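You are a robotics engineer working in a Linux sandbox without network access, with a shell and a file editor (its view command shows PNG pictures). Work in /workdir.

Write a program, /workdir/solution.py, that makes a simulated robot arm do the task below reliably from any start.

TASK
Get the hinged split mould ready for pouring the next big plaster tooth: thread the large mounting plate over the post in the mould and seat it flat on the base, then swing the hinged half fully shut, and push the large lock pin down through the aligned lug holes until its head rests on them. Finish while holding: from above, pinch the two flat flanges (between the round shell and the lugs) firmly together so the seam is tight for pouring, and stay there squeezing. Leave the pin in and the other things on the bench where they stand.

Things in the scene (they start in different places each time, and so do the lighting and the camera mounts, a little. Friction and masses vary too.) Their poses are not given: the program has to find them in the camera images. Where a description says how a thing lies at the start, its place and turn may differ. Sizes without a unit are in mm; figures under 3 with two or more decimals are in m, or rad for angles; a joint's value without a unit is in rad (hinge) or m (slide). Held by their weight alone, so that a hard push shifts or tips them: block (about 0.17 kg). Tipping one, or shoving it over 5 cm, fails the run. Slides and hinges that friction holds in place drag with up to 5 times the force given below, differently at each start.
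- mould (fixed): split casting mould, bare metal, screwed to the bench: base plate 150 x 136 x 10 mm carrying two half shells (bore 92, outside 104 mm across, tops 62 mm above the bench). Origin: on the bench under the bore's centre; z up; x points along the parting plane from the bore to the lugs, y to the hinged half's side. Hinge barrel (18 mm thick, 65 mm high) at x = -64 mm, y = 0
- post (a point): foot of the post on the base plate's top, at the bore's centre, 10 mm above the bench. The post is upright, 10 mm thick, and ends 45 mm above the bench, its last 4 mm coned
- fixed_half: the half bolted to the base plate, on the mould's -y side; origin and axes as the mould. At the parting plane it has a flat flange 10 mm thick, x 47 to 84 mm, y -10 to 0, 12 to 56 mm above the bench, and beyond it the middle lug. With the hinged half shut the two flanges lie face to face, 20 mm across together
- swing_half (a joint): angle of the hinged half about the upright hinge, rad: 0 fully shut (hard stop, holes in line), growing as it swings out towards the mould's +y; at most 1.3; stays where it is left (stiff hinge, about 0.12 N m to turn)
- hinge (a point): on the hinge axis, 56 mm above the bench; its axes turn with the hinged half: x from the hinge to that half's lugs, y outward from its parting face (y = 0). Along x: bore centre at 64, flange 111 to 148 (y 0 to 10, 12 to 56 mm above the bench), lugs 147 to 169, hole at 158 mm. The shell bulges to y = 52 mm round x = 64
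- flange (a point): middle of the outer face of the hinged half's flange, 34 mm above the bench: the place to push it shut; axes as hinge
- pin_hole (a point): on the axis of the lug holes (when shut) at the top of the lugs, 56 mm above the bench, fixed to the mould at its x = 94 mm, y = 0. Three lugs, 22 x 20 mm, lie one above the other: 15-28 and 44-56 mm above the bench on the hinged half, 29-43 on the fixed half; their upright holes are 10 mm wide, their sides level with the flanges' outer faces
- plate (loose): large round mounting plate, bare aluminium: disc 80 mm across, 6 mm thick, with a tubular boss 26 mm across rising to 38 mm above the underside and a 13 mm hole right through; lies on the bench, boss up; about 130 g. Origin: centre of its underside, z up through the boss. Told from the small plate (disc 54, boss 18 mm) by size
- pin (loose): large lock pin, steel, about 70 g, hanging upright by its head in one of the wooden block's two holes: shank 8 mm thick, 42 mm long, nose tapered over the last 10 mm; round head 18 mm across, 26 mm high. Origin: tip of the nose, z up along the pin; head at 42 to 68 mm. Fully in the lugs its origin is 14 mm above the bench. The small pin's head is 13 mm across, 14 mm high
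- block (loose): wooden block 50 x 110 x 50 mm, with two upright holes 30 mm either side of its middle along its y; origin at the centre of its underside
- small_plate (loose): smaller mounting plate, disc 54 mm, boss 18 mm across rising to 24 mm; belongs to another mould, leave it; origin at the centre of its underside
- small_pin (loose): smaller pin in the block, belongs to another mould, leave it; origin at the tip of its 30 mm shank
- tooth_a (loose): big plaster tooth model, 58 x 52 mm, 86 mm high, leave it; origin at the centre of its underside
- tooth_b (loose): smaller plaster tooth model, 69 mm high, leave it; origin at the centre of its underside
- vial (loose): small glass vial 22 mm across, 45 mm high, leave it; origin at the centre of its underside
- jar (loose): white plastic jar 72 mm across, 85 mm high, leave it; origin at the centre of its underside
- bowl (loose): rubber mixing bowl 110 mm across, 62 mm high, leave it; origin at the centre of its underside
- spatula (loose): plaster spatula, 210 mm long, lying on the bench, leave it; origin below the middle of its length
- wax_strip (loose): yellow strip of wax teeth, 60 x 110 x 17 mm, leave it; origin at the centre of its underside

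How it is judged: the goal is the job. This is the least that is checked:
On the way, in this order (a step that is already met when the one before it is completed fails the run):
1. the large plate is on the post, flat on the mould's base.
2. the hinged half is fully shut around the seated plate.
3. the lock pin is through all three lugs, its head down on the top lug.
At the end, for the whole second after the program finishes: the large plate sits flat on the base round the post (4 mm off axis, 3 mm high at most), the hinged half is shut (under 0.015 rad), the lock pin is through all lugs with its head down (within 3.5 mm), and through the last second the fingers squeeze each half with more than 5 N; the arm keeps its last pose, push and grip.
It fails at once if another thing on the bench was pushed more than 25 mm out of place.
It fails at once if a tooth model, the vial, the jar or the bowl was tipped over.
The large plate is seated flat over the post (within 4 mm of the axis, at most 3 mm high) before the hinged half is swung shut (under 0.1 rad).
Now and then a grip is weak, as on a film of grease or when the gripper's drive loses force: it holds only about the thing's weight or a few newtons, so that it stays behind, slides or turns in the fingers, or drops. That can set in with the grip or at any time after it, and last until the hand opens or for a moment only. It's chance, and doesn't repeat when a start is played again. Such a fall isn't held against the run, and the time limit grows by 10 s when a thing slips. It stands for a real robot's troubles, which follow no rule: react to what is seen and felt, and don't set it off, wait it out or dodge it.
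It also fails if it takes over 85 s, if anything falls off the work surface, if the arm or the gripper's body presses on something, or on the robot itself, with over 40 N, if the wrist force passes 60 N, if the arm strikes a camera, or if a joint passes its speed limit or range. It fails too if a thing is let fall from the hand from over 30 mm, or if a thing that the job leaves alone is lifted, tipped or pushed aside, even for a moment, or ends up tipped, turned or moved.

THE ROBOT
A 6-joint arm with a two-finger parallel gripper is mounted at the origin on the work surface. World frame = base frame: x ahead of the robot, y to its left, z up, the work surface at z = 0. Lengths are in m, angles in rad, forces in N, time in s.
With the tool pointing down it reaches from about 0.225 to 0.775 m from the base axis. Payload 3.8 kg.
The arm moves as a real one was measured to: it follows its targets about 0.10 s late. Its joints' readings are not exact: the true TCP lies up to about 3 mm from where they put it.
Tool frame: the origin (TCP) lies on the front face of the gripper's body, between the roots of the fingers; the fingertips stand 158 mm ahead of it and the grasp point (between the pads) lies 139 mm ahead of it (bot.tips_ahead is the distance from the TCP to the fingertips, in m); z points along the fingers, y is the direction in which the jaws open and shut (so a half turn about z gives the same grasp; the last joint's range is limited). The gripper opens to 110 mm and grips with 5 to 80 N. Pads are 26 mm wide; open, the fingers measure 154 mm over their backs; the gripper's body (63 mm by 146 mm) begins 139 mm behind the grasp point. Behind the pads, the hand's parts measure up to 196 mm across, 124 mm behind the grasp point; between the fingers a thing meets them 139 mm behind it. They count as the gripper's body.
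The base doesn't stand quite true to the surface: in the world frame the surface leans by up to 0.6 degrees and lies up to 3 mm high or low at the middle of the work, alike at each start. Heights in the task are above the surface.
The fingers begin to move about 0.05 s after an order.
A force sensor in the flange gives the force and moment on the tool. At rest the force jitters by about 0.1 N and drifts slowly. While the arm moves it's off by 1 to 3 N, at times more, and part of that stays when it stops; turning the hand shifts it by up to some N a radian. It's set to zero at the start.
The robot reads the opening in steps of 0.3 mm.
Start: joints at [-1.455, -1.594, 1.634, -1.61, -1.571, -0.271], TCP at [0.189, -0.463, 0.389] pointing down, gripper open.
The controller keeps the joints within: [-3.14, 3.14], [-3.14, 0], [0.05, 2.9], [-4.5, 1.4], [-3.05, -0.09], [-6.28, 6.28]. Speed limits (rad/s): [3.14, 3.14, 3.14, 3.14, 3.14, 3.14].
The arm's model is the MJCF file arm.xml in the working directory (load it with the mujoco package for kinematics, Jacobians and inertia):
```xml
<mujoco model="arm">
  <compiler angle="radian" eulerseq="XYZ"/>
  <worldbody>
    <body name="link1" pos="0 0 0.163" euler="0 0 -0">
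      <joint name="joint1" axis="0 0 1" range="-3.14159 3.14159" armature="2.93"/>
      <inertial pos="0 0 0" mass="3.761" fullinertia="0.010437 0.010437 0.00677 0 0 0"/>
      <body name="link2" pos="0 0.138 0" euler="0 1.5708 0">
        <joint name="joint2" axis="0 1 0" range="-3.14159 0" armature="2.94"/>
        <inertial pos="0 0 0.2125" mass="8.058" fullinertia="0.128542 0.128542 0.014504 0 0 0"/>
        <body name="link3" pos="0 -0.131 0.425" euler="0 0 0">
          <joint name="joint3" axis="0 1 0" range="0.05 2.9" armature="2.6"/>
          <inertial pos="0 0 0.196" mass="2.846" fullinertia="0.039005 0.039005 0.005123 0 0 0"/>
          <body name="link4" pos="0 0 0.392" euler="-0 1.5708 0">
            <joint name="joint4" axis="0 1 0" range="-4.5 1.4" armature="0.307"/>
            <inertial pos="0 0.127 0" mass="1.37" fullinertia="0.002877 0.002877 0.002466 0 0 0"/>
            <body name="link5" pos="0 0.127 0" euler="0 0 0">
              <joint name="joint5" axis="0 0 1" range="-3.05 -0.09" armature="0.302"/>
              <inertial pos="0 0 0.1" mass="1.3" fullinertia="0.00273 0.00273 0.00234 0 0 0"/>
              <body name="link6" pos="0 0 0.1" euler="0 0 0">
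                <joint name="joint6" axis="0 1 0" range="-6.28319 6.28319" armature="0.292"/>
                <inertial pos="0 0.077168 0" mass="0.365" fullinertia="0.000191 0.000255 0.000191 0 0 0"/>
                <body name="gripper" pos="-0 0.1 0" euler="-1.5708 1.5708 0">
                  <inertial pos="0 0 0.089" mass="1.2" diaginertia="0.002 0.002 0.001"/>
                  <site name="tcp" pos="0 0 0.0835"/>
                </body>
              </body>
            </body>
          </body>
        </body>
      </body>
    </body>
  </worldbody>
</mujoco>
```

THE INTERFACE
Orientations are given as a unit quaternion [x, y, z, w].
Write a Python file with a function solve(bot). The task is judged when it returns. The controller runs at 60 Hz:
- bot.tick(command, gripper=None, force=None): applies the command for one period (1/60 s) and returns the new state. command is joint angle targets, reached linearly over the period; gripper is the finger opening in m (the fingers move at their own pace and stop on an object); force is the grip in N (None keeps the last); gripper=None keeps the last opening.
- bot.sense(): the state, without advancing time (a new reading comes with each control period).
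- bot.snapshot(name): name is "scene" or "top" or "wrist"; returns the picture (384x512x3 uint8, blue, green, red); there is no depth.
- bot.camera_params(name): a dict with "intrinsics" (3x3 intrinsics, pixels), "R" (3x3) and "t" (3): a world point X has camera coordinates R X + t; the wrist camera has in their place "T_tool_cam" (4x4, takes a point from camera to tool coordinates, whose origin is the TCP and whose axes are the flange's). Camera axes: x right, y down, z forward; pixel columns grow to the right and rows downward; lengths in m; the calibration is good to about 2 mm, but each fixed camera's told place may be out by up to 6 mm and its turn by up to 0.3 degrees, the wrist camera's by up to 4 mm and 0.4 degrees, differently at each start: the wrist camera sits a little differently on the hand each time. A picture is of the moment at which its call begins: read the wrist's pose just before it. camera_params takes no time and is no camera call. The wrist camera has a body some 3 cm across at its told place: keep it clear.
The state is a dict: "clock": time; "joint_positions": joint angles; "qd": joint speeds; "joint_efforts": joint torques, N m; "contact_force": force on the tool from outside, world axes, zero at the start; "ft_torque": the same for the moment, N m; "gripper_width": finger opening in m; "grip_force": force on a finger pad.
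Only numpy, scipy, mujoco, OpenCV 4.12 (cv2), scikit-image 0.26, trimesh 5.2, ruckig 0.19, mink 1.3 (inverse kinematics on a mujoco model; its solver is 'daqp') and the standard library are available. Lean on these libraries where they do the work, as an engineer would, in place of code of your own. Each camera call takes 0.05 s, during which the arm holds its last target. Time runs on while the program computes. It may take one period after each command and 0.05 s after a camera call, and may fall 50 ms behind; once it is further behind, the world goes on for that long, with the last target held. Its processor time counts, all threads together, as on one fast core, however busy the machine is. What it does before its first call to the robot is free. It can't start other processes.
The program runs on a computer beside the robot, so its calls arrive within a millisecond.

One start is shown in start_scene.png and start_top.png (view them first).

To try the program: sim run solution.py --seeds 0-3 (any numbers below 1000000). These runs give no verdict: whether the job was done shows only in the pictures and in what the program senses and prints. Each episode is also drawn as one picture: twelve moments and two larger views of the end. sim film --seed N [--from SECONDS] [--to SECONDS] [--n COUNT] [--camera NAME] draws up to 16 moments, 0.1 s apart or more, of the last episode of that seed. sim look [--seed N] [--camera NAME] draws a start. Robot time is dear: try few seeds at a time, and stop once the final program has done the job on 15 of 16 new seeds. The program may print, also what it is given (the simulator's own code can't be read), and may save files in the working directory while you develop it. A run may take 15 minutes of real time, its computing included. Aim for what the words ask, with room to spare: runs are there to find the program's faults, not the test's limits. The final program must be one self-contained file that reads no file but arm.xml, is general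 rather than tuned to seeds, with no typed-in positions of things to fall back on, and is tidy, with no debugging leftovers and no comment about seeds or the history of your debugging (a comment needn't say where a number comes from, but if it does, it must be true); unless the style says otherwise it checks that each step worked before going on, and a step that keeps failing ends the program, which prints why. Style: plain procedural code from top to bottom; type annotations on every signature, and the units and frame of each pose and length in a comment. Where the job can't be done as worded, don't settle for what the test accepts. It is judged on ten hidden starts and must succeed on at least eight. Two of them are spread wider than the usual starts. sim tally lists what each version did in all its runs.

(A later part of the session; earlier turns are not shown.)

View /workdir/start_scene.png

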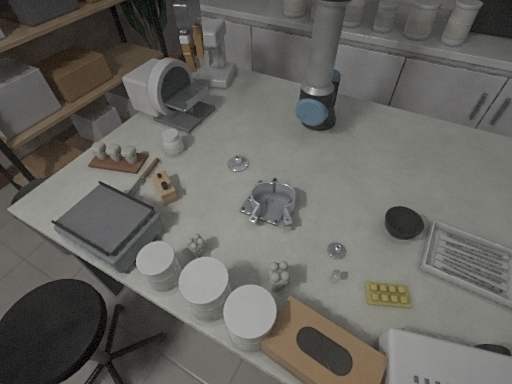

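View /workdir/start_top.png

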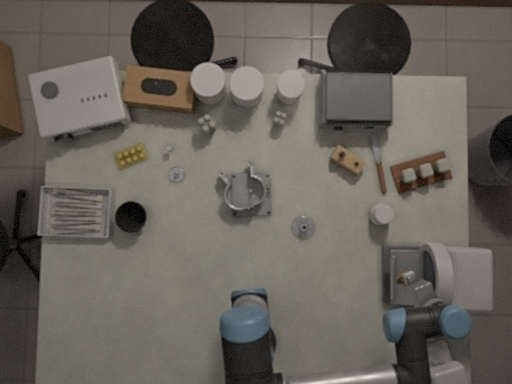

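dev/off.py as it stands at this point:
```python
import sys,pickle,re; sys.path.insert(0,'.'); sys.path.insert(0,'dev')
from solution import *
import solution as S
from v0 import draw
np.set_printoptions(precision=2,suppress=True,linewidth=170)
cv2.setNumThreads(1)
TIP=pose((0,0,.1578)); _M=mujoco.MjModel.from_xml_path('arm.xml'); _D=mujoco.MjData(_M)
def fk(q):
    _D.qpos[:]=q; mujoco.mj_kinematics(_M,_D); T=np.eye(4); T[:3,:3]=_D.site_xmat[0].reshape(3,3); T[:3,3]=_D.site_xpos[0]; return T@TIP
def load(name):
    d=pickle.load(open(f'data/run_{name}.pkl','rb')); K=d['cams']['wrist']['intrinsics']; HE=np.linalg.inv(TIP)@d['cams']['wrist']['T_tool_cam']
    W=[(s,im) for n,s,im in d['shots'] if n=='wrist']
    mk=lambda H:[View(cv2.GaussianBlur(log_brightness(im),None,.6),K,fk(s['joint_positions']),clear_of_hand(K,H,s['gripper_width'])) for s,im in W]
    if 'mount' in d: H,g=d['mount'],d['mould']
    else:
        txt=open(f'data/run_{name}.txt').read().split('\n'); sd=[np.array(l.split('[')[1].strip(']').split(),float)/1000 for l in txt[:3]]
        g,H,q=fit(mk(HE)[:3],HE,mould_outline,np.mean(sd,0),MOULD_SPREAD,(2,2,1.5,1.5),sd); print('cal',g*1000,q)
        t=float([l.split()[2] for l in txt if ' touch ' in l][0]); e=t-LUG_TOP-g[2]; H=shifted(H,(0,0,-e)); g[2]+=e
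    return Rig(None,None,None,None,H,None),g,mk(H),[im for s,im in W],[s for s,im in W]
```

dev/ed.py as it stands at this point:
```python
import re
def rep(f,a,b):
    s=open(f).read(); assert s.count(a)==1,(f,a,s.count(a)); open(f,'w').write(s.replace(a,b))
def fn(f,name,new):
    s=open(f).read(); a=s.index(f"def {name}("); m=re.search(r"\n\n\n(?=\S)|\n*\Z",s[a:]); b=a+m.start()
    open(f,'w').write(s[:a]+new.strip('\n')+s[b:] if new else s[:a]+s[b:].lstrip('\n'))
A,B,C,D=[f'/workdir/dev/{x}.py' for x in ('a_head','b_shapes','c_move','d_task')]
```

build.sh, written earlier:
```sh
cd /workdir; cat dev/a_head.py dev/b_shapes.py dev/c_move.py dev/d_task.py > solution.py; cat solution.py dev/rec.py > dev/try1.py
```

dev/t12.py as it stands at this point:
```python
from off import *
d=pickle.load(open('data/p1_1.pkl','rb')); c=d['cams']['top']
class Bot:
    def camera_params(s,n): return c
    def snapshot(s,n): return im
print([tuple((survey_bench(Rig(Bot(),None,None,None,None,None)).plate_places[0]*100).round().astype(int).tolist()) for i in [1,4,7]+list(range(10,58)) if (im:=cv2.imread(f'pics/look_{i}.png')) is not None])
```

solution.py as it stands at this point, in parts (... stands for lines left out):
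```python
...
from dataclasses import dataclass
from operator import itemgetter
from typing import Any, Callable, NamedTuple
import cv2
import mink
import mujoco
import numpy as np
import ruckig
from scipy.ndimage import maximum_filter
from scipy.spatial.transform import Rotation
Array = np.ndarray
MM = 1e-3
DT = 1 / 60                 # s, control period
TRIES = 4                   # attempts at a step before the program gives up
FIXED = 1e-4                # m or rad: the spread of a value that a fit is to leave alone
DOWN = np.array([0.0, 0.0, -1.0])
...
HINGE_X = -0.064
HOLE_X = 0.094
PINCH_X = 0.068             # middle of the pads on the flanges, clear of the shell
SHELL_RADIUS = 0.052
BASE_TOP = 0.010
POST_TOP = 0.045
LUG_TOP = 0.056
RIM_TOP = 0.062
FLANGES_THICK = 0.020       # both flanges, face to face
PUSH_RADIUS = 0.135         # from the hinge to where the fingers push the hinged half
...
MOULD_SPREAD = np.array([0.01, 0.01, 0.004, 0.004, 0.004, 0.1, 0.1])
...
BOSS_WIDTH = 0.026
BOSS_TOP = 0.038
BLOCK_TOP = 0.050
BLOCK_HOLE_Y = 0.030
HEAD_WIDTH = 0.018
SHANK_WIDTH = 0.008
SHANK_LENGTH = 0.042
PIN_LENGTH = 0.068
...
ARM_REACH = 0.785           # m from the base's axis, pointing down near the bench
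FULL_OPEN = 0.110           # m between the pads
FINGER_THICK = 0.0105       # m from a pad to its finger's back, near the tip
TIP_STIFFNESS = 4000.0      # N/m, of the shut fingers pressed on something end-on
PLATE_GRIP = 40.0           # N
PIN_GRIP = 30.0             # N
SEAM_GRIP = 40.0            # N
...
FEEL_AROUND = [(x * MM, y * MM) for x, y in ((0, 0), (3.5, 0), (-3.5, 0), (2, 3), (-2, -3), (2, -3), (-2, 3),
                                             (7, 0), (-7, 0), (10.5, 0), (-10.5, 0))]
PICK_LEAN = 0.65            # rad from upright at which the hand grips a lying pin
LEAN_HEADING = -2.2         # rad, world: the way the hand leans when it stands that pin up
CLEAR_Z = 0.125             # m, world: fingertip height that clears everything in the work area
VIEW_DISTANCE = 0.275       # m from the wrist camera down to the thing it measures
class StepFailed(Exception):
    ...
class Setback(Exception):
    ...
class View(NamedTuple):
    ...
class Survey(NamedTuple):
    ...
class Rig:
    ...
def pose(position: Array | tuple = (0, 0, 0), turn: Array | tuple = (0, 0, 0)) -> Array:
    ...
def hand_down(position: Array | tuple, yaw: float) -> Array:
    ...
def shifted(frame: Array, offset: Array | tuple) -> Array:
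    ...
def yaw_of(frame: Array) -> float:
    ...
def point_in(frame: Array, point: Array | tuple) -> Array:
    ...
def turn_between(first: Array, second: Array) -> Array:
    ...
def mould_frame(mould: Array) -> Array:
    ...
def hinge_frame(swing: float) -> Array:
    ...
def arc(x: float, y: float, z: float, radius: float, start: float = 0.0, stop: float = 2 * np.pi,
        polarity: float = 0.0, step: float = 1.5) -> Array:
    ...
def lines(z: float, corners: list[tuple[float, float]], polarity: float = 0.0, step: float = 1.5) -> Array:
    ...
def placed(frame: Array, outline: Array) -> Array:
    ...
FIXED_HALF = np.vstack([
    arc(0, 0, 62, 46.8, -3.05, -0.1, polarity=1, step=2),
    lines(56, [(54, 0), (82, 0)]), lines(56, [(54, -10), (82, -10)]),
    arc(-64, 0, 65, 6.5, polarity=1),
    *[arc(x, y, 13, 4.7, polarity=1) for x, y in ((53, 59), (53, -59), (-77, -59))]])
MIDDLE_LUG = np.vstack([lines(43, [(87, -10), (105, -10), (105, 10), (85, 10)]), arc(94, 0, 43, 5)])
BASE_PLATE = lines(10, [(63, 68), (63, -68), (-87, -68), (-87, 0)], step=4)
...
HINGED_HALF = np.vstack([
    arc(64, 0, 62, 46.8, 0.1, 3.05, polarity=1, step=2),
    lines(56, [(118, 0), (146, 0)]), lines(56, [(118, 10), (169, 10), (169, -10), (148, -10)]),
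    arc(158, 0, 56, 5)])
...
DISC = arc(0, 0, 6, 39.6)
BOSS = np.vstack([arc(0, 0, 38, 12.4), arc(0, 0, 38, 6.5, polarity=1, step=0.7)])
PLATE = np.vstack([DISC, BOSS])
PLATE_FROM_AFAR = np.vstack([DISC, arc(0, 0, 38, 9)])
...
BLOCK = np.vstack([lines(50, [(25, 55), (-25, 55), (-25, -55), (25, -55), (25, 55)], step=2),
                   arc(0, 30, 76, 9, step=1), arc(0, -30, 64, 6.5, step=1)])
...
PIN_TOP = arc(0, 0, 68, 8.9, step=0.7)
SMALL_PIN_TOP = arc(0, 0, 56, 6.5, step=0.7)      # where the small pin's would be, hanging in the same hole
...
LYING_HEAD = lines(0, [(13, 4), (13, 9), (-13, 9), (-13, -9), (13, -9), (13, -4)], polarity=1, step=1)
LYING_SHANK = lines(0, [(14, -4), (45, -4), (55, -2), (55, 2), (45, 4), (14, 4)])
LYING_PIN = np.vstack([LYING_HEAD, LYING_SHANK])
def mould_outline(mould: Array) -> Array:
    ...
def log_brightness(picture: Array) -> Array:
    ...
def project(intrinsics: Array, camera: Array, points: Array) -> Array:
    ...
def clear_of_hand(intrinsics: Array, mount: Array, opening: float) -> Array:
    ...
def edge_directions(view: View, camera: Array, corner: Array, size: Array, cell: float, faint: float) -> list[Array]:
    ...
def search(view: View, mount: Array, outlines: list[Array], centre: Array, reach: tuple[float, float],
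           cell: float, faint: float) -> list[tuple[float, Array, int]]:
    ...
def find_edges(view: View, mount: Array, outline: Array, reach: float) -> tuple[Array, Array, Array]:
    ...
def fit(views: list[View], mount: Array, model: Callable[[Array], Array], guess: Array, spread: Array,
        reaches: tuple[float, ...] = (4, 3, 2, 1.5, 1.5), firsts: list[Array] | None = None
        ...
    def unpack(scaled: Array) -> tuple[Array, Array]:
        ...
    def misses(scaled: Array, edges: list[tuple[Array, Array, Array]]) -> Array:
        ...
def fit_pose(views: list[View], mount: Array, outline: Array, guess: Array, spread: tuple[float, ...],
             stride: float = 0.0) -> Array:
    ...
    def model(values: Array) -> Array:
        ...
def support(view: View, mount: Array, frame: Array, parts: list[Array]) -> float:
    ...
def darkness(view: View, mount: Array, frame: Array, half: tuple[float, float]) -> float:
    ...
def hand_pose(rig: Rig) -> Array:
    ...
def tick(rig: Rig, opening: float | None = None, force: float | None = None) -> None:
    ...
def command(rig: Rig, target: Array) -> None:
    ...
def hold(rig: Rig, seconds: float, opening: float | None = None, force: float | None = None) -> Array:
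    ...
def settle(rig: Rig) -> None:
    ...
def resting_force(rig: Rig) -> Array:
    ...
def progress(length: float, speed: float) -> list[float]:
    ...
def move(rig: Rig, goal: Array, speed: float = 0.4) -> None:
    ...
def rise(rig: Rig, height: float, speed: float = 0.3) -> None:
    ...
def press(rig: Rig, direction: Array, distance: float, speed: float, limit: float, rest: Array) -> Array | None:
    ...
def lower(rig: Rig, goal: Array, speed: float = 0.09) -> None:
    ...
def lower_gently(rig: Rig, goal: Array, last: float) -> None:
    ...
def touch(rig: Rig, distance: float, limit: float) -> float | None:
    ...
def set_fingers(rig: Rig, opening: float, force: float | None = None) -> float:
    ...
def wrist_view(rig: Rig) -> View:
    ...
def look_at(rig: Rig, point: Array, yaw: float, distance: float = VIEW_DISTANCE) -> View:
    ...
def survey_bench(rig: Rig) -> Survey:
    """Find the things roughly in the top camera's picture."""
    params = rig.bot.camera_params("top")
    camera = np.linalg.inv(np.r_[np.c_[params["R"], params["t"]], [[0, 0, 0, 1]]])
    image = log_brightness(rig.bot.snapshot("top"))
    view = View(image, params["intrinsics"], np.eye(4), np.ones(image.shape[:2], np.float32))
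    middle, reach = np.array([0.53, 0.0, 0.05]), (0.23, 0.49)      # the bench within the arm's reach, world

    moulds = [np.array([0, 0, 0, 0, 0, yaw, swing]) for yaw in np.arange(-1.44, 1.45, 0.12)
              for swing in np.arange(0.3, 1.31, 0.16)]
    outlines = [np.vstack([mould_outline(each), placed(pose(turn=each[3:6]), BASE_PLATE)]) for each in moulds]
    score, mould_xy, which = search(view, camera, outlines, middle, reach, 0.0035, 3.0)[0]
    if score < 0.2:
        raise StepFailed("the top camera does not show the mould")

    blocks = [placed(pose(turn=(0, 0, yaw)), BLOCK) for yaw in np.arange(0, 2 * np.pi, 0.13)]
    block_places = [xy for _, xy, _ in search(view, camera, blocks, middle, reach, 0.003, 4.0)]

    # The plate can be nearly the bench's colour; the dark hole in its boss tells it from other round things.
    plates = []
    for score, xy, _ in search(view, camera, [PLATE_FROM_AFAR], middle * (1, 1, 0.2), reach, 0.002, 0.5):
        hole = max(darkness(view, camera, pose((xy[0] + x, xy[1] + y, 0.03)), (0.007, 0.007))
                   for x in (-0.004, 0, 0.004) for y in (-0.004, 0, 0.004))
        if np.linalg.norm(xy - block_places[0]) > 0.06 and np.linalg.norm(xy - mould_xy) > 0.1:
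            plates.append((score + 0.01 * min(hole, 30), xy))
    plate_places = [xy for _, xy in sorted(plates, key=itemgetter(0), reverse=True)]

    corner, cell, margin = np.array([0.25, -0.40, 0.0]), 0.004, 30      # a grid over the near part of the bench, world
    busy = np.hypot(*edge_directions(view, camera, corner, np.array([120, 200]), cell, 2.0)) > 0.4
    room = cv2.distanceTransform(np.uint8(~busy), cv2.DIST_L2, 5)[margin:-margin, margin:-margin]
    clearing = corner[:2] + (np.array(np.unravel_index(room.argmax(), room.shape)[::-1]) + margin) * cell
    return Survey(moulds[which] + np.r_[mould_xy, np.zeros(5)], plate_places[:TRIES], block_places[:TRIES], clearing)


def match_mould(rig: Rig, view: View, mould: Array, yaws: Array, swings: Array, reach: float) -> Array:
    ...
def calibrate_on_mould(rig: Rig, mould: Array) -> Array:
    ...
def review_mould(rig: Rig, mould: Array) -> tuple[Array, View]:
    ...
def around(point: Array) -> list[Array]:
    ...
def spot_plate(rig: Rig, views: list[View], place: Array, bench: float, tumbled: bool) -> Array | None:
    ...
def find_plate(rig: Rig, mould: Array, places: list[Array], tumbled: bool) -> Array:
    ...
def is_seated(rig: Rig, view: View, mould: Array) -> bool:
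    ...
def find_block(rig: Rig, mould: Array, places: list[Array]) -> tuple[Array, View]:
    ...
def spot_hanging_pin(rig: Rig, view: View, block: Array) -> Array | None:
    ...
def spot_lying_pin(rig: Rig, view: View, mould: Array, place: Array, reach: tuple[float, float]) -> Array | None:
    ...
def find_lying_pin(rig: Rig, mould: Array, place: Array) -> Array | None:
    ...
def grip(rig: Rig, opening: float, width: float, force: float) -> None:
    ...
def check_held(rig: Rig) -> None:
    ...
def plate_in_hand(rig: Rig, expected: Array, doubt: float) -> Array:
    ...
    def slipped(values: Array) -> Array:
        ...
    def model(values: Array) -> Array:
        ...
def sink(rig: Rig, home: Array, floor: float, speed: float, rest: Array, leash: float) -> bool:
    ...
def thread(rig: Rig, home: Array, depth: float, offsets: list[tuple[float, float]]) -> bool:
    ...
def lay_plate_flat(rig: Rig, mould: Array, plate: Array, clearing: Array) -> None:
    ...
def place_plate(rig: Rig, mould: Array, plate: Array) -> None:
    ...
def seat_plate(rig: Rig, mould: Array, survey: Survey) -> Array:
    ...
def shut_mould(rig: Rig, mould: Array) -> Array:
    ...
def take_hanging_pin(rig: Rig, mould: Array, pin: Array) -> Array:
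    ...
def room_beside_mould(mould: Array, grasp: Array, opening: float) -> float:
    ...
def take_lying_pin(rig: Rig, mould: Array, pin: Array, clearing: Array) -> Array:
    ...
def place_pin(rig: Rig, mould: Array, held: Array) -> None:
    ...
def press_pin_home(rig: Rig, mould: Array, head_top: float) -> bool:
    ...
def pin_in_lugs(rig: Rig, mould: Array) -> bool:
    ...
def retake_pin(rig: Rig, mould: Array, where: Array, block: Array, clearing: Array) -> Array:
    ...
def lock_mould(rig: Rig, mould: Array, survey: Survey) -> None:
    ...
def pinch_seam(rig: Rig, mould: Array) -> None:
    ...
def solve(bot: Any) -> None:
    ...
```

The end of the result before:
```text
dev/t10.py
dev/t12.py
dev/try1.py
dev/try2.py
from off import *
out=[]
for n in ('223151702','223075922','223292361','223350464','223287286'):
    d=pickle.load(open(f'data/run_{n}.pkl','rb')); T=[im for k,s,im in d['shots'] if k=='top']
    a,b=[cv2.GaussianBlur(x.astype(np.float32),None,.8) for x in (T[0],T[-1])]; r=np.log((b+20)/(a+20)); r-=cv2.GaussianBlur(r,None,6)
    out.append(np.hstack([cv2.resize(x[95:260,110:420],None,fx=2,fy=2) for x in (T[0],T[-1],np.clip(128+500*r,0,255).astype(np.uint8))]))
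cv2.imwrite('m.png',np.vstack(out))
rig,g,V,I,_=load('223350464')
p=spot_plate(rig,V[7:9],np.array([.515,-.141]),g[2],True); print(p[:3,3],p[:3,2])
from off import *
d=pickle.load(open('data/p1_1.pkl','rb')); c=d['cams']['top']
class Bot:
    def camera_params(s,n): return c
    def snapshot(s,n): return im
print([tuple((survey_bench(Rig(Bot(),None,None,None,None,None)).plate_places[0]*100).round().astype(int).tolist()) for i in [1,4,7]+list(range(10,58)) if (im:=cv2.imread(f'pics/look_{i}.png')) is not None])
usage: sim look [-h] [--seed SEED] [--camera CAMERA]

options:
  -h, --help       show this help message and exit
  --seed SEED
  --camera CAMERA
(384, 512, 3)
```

```bash
cd /workdir; for s in $(seq 100 139); do sim look --seed $s --camera top >/dev/null 2>&1; done; ls pics | grep -c look; cat > dev/t43.py <<'E'
from off import *
d=pickle.load(open('data/p1_1.pkl','rb')); c=d['cams']['top']
class Bot:
    def camera_params(s,n): return c
    def snapshot(s,n): return im
camera=np.linalg.inv(np.r_[np.c_[c['R'],c['t']],[[0,0,0,1]]])
tiles=[]
for i in [1,4,7]+list(range(10,58))+list(range(100,140)):
    im=cv2.imread(f'pics/look_{i}.png')
    s=survey_bench(Rig(Bot(),None,None,None,None,None))
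    print(i,'mould',s.mould[[0,1,5,6]],'plate',s.plate_places[0],'block',s.block_places[0],'clear',s.clearing)
    row=[]
    for xy,z in ((s.mould[:2],.03),(s.plate_places[0],.01),(s.block_places[0],.05)):
        px=project(c['intrinsics'],camera,np.array([[*xy,z]]))[0]
        row.append(cv2.resize(cv2.getRectSubPix(im,(56,56),tuple(px)),(70,70)))
    t=np.hstack(row); cv2.putText(t,str(i),(0,10),0,.4,(0,0,255)); tiles.append(t)
tiles+=[tiles[0]*0]*(-len(tiles)%7)
cv2.imwrite('m.png',np.vstack([np.hstack(tiles[i:i+7]) for i in range(0,len(tiles),7)]))
E
python dev/t43.py
```

View /workdir/m.png

```text
97
1 mould [0.49 0.07 0.   0.78] plate [ 0.49 -0.28] block [ 0.63 -0.16] clear [ 0.45 -0.12]
4 mould [ 0.61  0.05 -0.24  0.78] plate [ 0.5  -0.32] block [ 0.59 -0.19] clear [ 0.37 -0.13]
7 mould [ 0.54 -0.03  0.48  0.62] plate [0.65 0.2 ] block [ 0.7  -0.17] clear [0.37 0.14]
10 mould [ 0.6  -0.1  -0.6   0.94] plate [0.64 0.29] block [ 0.62 -0.3 ] clear [0.55 0.13]
11 mould [ 0.61 -0.05 -0.48  0.62] plate [0.6  0.35] block [ 0.65 -0.21] clear [0.37 0.14]
12 mould [ 0.6   0.02 -0.24  1.26] plate [ 0.43 -0.22] block [ 0.62 -0.29] clear [0.39 0.23]
13 mould [ 0.62  0.04 -0.48  0.62] plate [ 0.35 -0.29] block [ 0.55 -0.16] clear [0.37 0.18]
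14 mould [0.53 0.   0.   1.1 ] plate [0.55 0.22] block [ 0.53 -0.25] clear [0.39 0.22]
15 mould [0.57 0.   0.48 0.94] plate [ 0.38 -0.19] block [ 0.61 -0.18] clear [0.37 0.18]
16 mould [ 0.57 -0.09 -0.6   0.78] plate [0.64 0.29] block [ 0.67 -0.26] clear [0.42 0.16]
17 mould [ 0.59 -0.13 -0.36  0.62] plate [0.57 0.18] block [ 0.5  -0.33] clear [ 0.37 -0.08]
18 mould [ 0.53  0.11 -0.12  0.78] plate [ 0.44 -0.34] block [ 0.62 -0.29] clear [ 0.39 -0.12]
19 mould [ 0.52  0.02 -0.48  0.62] plate [0.49 0.42] block [ 0.55 -0.29] clear [0.56 0.24]
20 mould [ 0.51 -0.    0.12  0.94] plate [ 0.51 -0.18] block [ 0.67 -0.16] clear [0.37 0.24]
21 mould [ 0.53 -0.04 -0.36  0.94] plate [0.46 0.26] block [ 0.61 -0.23] clear [0.37 0.14]
22 mould [ 0.58 -0.06 -0.12  0.94] plate [ 0.54 -0.37] block [ 0.59 -0.23] clear [0.37 0.16]
23 mould [ 0.57 -0.    0.12  0.62] plate [ 0.44 -0.19] block [ 0.66 -0.29] clear [0.37 0.16]
24 mould [0.57 0.05 0.   1.1 ] plate [ 0.43 -0.2 ] block [ 0.58 -0.24] clear [0.38 0.21]
25 mould [ 0.6   0.14 -0.12  0.62] plate [ 0.45 -0.21] block [ 0.54 -0.1 ] clear [0.37 0.24]
26 mould [0.49 0.08 0.   0.78] plate [ 0.53 -0.12] block [ 0.66 -0.26] clear [ 0.37 -0.22]
27 mould [ 0.46 -0.05 -0.48  0.78] plate [0.46 0.25] block [ 0.65 -0.15] clear [0.57 0.15]
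28 mould [0.56 0.   0.36 0.78] plate [ 0.45 -0.21] block [ 0.67 -0.13] clear [0.37 0.18]
29 mould [ 0.49  0.08 -0.36  0.94] plate [ 0.44 -0.17] block [ 0.66 -0.24] clear [ 0.6  -0.08]
30 mould [ 0.55 -0.02 -0.48  0.94] plate [0.51 0.39] block [ 0.54 -0.25] clear [0.37 0.17]
31 mould [0.54 0.06 0.24 0.62] plate [0.6  0.23] block [ 0.66 -0.21] clear [0.37 0.27]
32 mould [0.64 0.   0.24 1.1 ] plate [ 0.4  -0.15] block [ 0.64 -0.22] clear [0.43 0.2 ]
33 mould [ 0.57 -0.01  0.    1.1 ] plate [ 0.4  -0.26] block [ 0.63 -0.21] clear [0.37 0.23]
34 mould [ 0.54  0.   -0.24  0.62] plate [0.62 0.24] block [ 0.5  -0.32] clear [0.37 0.22]
35 mould [ 0.51  0.04 -0.24  0.62] plate [0.51 0.2 ] block [ 0.51 -0.33] clear [ 0.57 -0.16]
36 mould [0.47 0.08 0.12 1.1 ] plate [0.52 0.33] block [ 0.63 -0.23] clear [ 0.49 -0.1 ]
37 mould [ 0.61 -0.04 -0.24  0.78] plate [ 0.38 -0.17] block [ 0.54 -0.22] clear [ 0.41 -0.01]
38 mould [0.61 0.08 0.24 0.94] plate [0.52 0.27] block [ 0.51 -0.31] clear [ 0.37 -0.06]
39 mould [ 0.55 -0.13 -0.6   0.94] plate [0.46 0.28] block [ 0.59 -0.34] clear [0.61 0.14]
40 mould [0.59 0.12 0.   0.94] plate [ 0.45 -0.27] block [ 0.6  -0.21] clear [ 0.37 -0.06]
41 mould [ 0.49 -0.06  0.12  0.46] plate [ 0.55 -0.22] block [ 0.46 -0.33] clear [0.37 0.26]
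42 mould [ 0.58  0.04 -0.12  0.94] plate [ 0.48 -0.22] block [ 0.64 -0.15] clear [0.37 0.24]
43 mould [0.59 0.01 0.   0.62] plate [0.55 0.41] block [ 0.49 -0.32] clear [0.37 0.17]
44 mould [ 0.59 -0.13  0.    1.1 ] plate [ 0.41 -0.25] block [ 0.58 -0.3 ] clear [0.37 0.16]
45 mould [0.55 0.06 0.   0.94] plate [ 0.39 -0.18] block [ 0.66 -0.17] clear [0.37 0.27]
46 mould [ 0.49  0.   -0.72  0.94] plate [ 0.51 -0.33] block [ 0.66 -0.2 ] clear [ 0.37 -0.2 ]
47 mould [0.59 0.02 0.48 1.1 ] plate [ 0.55 -0.18] block [ 0.63 -0.27] clear [ 0.37 -0.11]
48 mould [ 0.53 -0.06 -0.12  0.46] plate [ 0.44 -0.28] block [ 0.55 -0.29] clear [0.37 0.22]
49 mould [ 0.63 -0.01  0.48  0.78] plate [ 0.4  -0.19] block [ 0.51 -0.27] clear [0.39 0.18]
50 mould [ 0.51 -0.12  0.    0.62] plate [0.63 0.29] block [ 0.51 -0.38] clear [0.37 0.12]
51 mould [ 0.5  -0.    0.    0.78] plate [0.49 0.39] block [ 0.62 -0.23] clear [0.37 0.22]
52 mould [0.58 0.06 0.36 1.1 ] plate [0.51 0.28] block [ 0.55 -0.19] clear [0.37 0.2 ]
53 mould [ 0.51  0.11 -0.48  1.1 ] plate [ 0.54 -0.13] block [ 0.59 -0.25] clear [ 0.37 -0.23]
54 mould [ 0.53 -0.12  0.24  0.78] plate [0.65 0.19] block [ 0.55 -0.27] clear [0.37 0.12]
55 mould [ 0.58 -0.02 -0.24  0.94] plate [0.44 0.27] block [ 0.64 -0.3 ] clear [0.37 0.1 ]
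56 mould [0.52 0.04 0.36 0.62] plate [ 0.44 -0.24] block [ 0.68 -0.22] clear [0.37 0.28]
57 mould [ 0.52 -0.04 -0.12  0.94] plate [0.5 0.4] block [ 0.49 -0.26] clear [0.37 0.19]
[ WARN:0@40.744] global loadsave.cpp:275 findDecoder imread_('pics/look_100.png'): can't open/read file: check file path/integrity
Traceback (most recent call last):
  File "/workdir/dev/t43.py", line 10, in <module>
    s=survey_bench(Rig(Bot(),None,None,None,None,None))
  File "/workdir/solution.py", line 563, in survey_bench
    image = log_brightness(rig.bot.snapshot("top"))
  File "/workdir/solution.py", line 229, in log_brightness
    return 120 * np.log(picture.astype(np.float32) + 60)
                        ^^^^^^^^^^^^^^
AttributeError: 'NoneType' object has no attribute 'astype'
```

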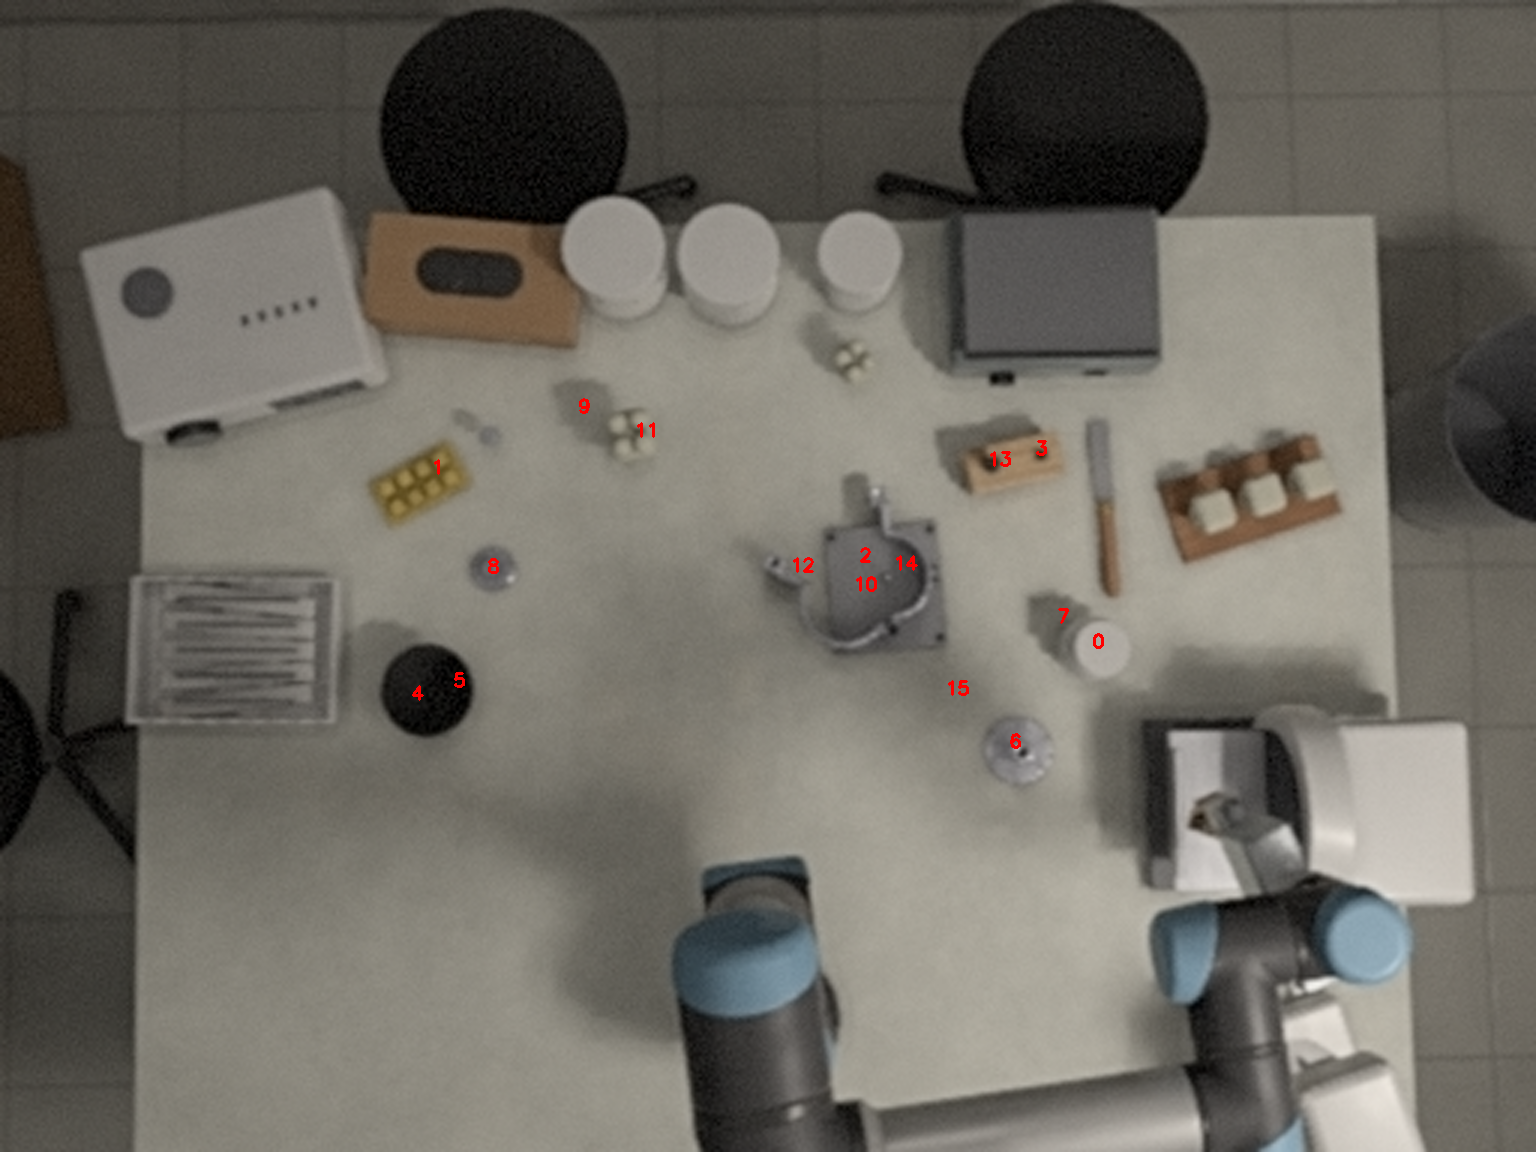

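```bash
cd /workdir; ls -t pics | head -4; cat > dev/e43.py <<'E'
from ed import *
rep(D,"middle, reach = np.array([0.53, 0.0, 0.05]), (0.23, 0.49) ","middle, reach = np.array([0.48, 0.0, 0.05]), (0.28, 0.49) ")
E
(cd dev; python e43.py); sh dev/build.sh; grep -n "middle, reach =" solution.py; sed -i "s#im=cv2.imread(f'pics/look_{i}.png')#im=cv2.imread(sorted(glob.glob(f'pics/look*_{i}.png')+glob.glob(f'pics/look*_{i}_*.png'))[0])#; s#^from off import \*#from off import *\nimport glob#" dev/t43.py; python dev/t43.py | tail -41
```

View /workdir/m.png

```text
look_97.png
look_96.png
look_95.png
look_94.png
565:    middle, reach = np.array([0.48, 0.0, 0.05]), (0.28, 0.49)      # the bench within the arm's reach, world
17 mould [ 0.58 -0.13 -0.36  0.62] plate [0.57 0.18] block [ 0.5  -0.33] clear [ 0.37 -0.08]
18 mould [ 0.54  0.11 -0.12  0.78] plate [ 0.44 -0.34] block [ 0.61 -0.29] clear [ 0.39 -0.12]
19 mould [ 0.52  0.02 -0.48  0.62] plate [0.49 0.42] block [ 0.55 -0.29] clear [0.56 0.24]
20 mould [ 0.51 -0.    0.12  0.94] plate [ 0.51 -0.18] block [ 0.67 -0.16] clear [0.37 0.24]
21 mould [ 0.53 -0.04 -0.36  0.94] plate [0.47 0.26] block [ 0.61 -0.23] clear [0.37 0.14]
22 mould [ 0.57 -0.06 -0.12  0.94] plate [ 0.54 -0.37] block [ 0.59 -0.23] clear [0.37 0.16]
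23 mould [ 0.57 -0.    0.12  0.62] plate [ 0.44 -0.19] block [ 0.66 -0.29] clear [0.37 0.16]
24 mould [0.57 0.05 0.   1.1 ] plate [ 0.44 -0.2 ] block [ 0.58 -0.24] clear [0.38 0.21]
25 mould [ 0.6   0.14 -0.12  0.62] plate [ 0.45 -0.21] block [ 0.54 -0.1 ] clear [0.37 0.24]
26 mould [0.49 0.08 0.   0.78] plate [ 0.53 -0.12] block [ 0.66 -0.26] clear [ 0.37 -0.22]
27 mould [ 0.47 -0.05 -0.6   0.94] plate [0.46 0.25] block [ 0.65 -0.15] clear [0.57 0.15]
28 mould [0.56 0.   0.36 0.78] plate [ 0.45 -0.21] block [ 0.67 -0.13] clear [0.37 0.18]
29 mould [ 0.49  0.08 -0.36  0.94] plate [ 0.44 -0.17] block [ 0.66 -0.24] clear [ 0.6  -0.08]
30 mould [ 0.55 -0.02 -0.48  0.94] plate [0.51 0.39] block [ 0.54 -0.25] clear [0.37 0.17]
31 mould [0.54 0.06 0.24 0.62] plate [0.6  0.23] block [ 0.65 -0.21] clear [0.37 0.27]
32 mould [0.64 0.   0.24 1.1 ] plate [ 0.4  -0.16] block [ 0.65 -0.22] clear [0.43 0.2 ]
33 mould [ 0.57 -0.01  0.    1.1 ] plate [ 0.4  -0.26] block [ 0.63 -0.21] clear [0.37 0.23]
34 mould [ 0.54  0.   -0.24  0.62] plate [0.62 0.25] block [ 0.5  -0.32] clear [0.37 0.22]
35 mould [ 0.51  0.04 -0.24  0.62] plate [0.51 0.2 ] block [ 0.51 -0.33] clear [ 0.57 -0.16]
36 mould [0.47 0.08 0.12 1.1 ] plate [0.53 0.32] block [ 0.63 -0.23] clear [ 0.49 -0.1 ]
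37 mould [ 0.61 -0.04 -0.24  0.78] plate [ 0.38 -0.17] block [ 0.54 -0.22] clear [ 0.41 -0.01]
38 mould [0.61 0.08 0.24 0.94] plate [0.53 0.27] block [ 0.51 -0.31] clear [ 0.37 -0.06]
39 mould [ 0.55 -0.13 -0.6   0.94] plate [0.46 0.28] block [ 0.59 -0.34] clear [0.61 0.14]
40 mould [0.59 0.12 0.   0.78] plate [ 0.45 -0.27] block [ 0.6  -0.21] clear [ 0.37 -0.06]
41 mould [ 0.5  -0.06  0.12  0.46] plate [ 0.55 -0.22] block [ 0.46 -0.33] clear [0.37 0.26]
42 mould [ 0.58  0.04 -0.12  0.94] plate [ 0.48 -0.22] block [ 0.64 -0.15] clear [0.37 0.24]
43 mould [0.59 0.01 0.   0.62] plate [0.55 0.41] block [ 0.49 -0.32] clear [0.37 0.17]
44 mould [ 0.59 -0.13  0.    1.1 ] plate [ 0.41 -0.25] block [ 0.58 -0.3 ] clear [0.37 0.16]
45 mould [0.55 0.06 0.   0.94] plate [ 0.39 -0.18] block [ 0.66 -0.17] clear [0.37 0.27]
46 mould [ 0.49  0.   -0.72  0.94] plate [ 0.51 -0.33] block [ 0.66 -0.2 ] clear [ 0.37 -0.2 ]
47 mould [0.59 0.02 0.48 1.1 ] plate [ 0.55 -0.18] block [ 0.63 -0.27] clear [ 0.37 -0.11]
48 mould [ 0.53 -0.06 -0.12  0.46] plate [ 0.44 -0.28] block [ 0.55 -0.29] clear [0.37 0.22]
49 mould [ 0.63 -0.01  0.48  0.78] plate [ 0.4  -0.19] block [ 0.51 -0.27] clear [0.39 0.18]
50 mould [ 0.51 -0.12  0.    0.62] plate [0.63 0.29] block [ 0.51 -0.38] clear [0.37 0.12]
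51 mould [ 0.5  -0.01  0.    0.78] plate [0.49 0.39] block [ 0.62 -0.23] clear [0.37 0.22]
52 mould [0.58 0.06 0.36 1.1 ] plate [0.51 0.28] block [ 0.54 -0.19] clear [0.37 0.2 ]
53 mould [ 0.52  0.11 -0.48  1.1 ] plate [ 0.54 -0.13] block [ 0.58 -0.25] clear [ 0.37 -0.23]
54 mould [ 0.54 -0.12  0.12  0.94] plate [0.65 0.19] block [ 0.55 -0.27] clear [0.37 0.12]
55 mould [ 0.57 -0.02 -0.24  0.94] plate [0.44 0.27] block [ 0.64 -0.3 ] clear [0.37 0.1 ]
56 mould [0.52 0.04 0.36 0.62] plate [ 0.44 -0.24] block [ 0.68 -0.22] clear [0.37 0.28]
57 mould [ 0.52 -0.04 -0.12  0.94] plate [0.5 0.4] block [ 0.49 -0.26] clear [0.37 0.19]
Traceback (most recent call last):
  File "/workdir/dev/t43.py", line 10, in <module>
    im=cv2.imread(sorted(glob.glob(f'pics/look*_{i}.png')+glob.glob(f'pics/look*_{i}_*.png'))[0])
                  ~~~~~~~~~~~~~~~~~~~~~~~~~~~~~~~~~~~~~~~~~~~~~~~~~~~~~~~~~~~~~~~~~~~~~~~~~~~^^^
IndexError: list index out of range
```

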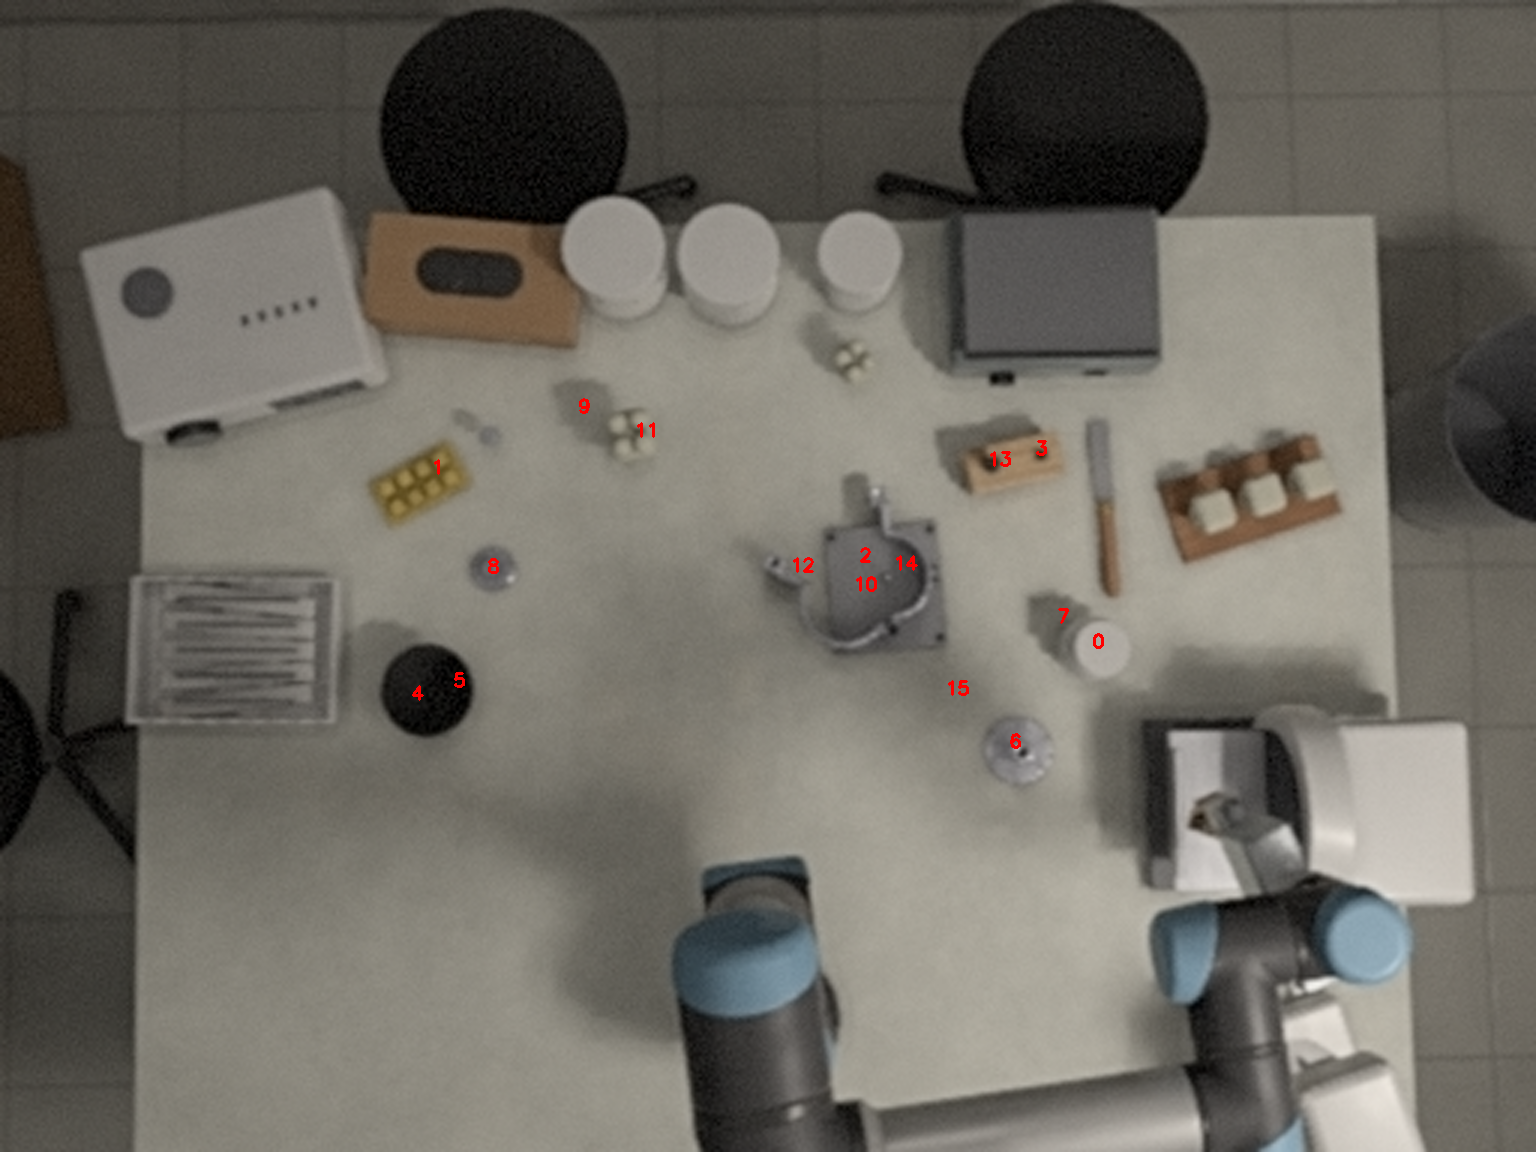

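```bash
cd /workdir; sed -i "s#list(range(10,58))+list(range(100,140))#list(range(10,98))#" dev/t43.py; python dev/t43.py | tail -41; cp m.png m2.png
```

View /workdir/m2.png

```text
57 mould [ 0.52 -0.04 -0.12  0.94] plate [0.5 0.4] block [ 0.49 -0.26] clear [0.37 0.19]
58 mould [ 0.63  0.06 -0.6   1.1 ] plate [ 0.38 -0.22] block [ 0.62 -0.18] clear [0.37 0.18]
59 mould [0.55 0.07 0.48 0.78] plate [ 0.5 -0.2] block [ 0.6  -0.25] clear [0.4  0.25]
60 mould [0.6  0.07 0.   0.94] plate [ 0.35 -0.3 ] block [ 0.6 -0.2] clear [ 0.37 -0.09]
61 mould [0.61 0.07 0.48 0.94] plate [ 0.5  -0.14] block [ 0.66 -0.2 ] clear [0.37 0.23]
62 mould [ 0.62  0.08 -0.48  0.78] plate [0.68 0.28] block [ 0.53 -0.26] clear [0.41 0.23]
63 mould [ 0.61 -0.01 -0.36  0.78] plate [0.42 0.27] block [ 0.48 -0.3 ] clear [0.37 0.08]
64 mould [0.57 0.05 0.36 1.1 ] plate [ 0.43 -0.13] block [ 0.58 -0.33] clear [0.37 0.19]
65 mould [0.38 0.39 0.36 0.3 ] plate [0.67 0.43] block [ 0.57 -0.13] clear [ 0.37 -0.14]
66 mould [ 0.51 -0.03  0.    0.62] plate [0.46 0.27] block [ 0.51 -0.29] clear [0.37 0.14]
67 mould [ 0.52  0.16 -0.36  0.94] plate [ 0.51 -0.13] block [ 0.66 -0.16] clear [ 0.37 -0.01]
68 mould [0.48 0.02 0.12 0.62] plate [0.58 0.29] block [ 0.64 -0.28] clear [0.37 0.25]
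69 mould [ 0.51 -0.12  0.12  0.94] plate [0.64 0.41] block [ 0.64 -0.28] clear [0.37 0.17]
70 mould [ 0.49 -0.01 -0.84  0.62] plate [0.51 0.41] block [ 0.57 -0.22] clear [0.37 0.19]
71 mould [0.48 0.05 0.36 0.78] plate [ 0.33 -0.35] block [ 0.58 -0.26] clear [ 0.4  -0.18]
72 mould [0.6  0.01 0.48 0.94] plate [ 0.36 -0.31] block [ 0.52 -0.2 ] clear [0.37 0.16]
73 mould [0.61 0.12 0.72 0.62] plate [0.47 0.3 ] block [ 0.63 -0.12] clear [ 0.37 -0.06]
74 mould [0.48 0.14 0.72 0.94] plate [0.66 0.2 ] block [ 0.49 -0.14] clear [ 0.61 -0.02]
75 mould [ 0.61  0.   -0.36  0.78] plate [ 0.38 -0.25] block [ 0.56 -0.29] clear [0.37 0.19]
76 mould [0.62 0.09 0.   0.78] plate [0.44 0.32] block [ 0.61 -0.16] clear [0.37 0.05]
77 mould [ 0.49 -0.   -0.12  0.94] plate [ 0.34 -0.34] block [ 0.58 -0.24] clear [ 0.42 -0.19]
78 mould [ 0.52 -0.05 -0.24  0.78] plate [ 0.48 -0.34] block [ 0.65 -0.17] clear [0.47 0.2 ]
79 mould [0.47 0.01 0.12 0.78] plate [0.63 0.38] block [ 0.62 -0.29] clear [0.37 0.22]
80 mould [0.6  0.05 0.12 0.94] plate [ 0.52 -0.23] block [ 0.65 -0.14] clear [ 0.37 -0.08]
81 mould [ 0.53 -0.01  0.12  0.62] plate [0.57 0.32] block [ 0.61 -0.23] clear [0.37 0.19]
82 mould [0.61 0.   0.36 0.94] plate [ 0.53 -0.33] block [ 0.66 -0.15] clear [ 0.37 -0.15]
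83 mould [0.58 0.05 0.12 0.62] plate [ 0.45 -0.21] block [ 0.6  -0.18] clear [0.37 0.18]
84 mould [0.48 0.15 0.72 0.62] plate [ 0.43 -0.25] block [ 0.57 -0.32] clear [ 0.56 -0.09]
85 mould [ 0.53 -0.07 -0.12  0.78] plate [0.49 0.42] block [ 0.64 -0.19] clear [0.5 0.2]
86 mould [ 0.5  -0.06  0.    0.62] plate [0.58 0.22] block [ 0.65 -0.27] clear [0.47 0.13]
87 mould [ 0.49 -0.13 -0.12  0.94] plate [0.48 0.2 ] block [ 0.63 -0.33] clear [0.61 0.12]
88 mould [ 0.49  0.05 -0.36  0.94] plate [ 0.36 -0.3 ] block [ 0.49 -0.28] clear [ 0.37 -0.14]
89 mould [ 0.62 -0.04 -0.12  0.62] plate [0.59 0.34] block [ 0.55 -0.32] clear [ 0.37 -0.11]
90 mould [0.56 0.1  0.72 1.1 ] plate [ 0.47 -0.13] block [ 0.63 -0.16] clear [ 0.37 -0.27]
91 mould [ 0.53 -0.08 -0.36  0.94] plate [ 0.51 -0.22] block [ 0.6  -0.34] clear [0.37 0.14]
92 mould [ 0.54 -0.02  0.36  0.78] plate [0.62 0.33] block [ 0.68 -0.16] clear [0.37 0.2 ]
93 mould [ 0.6  -0.12  0.36  0.62] plate [ 0.4  -0.17] block [ 0.48 -0.3 ] clear [0.37 0.13]
94 mould [0.54 0.08 0.24 1.1 ] plate [ 0.42 -0.13] block [ 0.56 -0.29] clear [0.37 0.26]
95 mould [ 0.56 -0.01  0.36  0.78] plate [ 0.52 -0.34] block [ 0.68 -0.23] clear [0.37 0.21]
96 mould [ 0.52 -0.07  0.    1.1 ] plate [ 0.51 -0.25] block [ 0.65 -0.21] clear [0.37 0.17]
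97 mould [ 0.49  0.05 -0.36  1.1 ] plate [0.59 0.32] block [ 0.54 -0.18] clear [ 0.37 -0.09]
```

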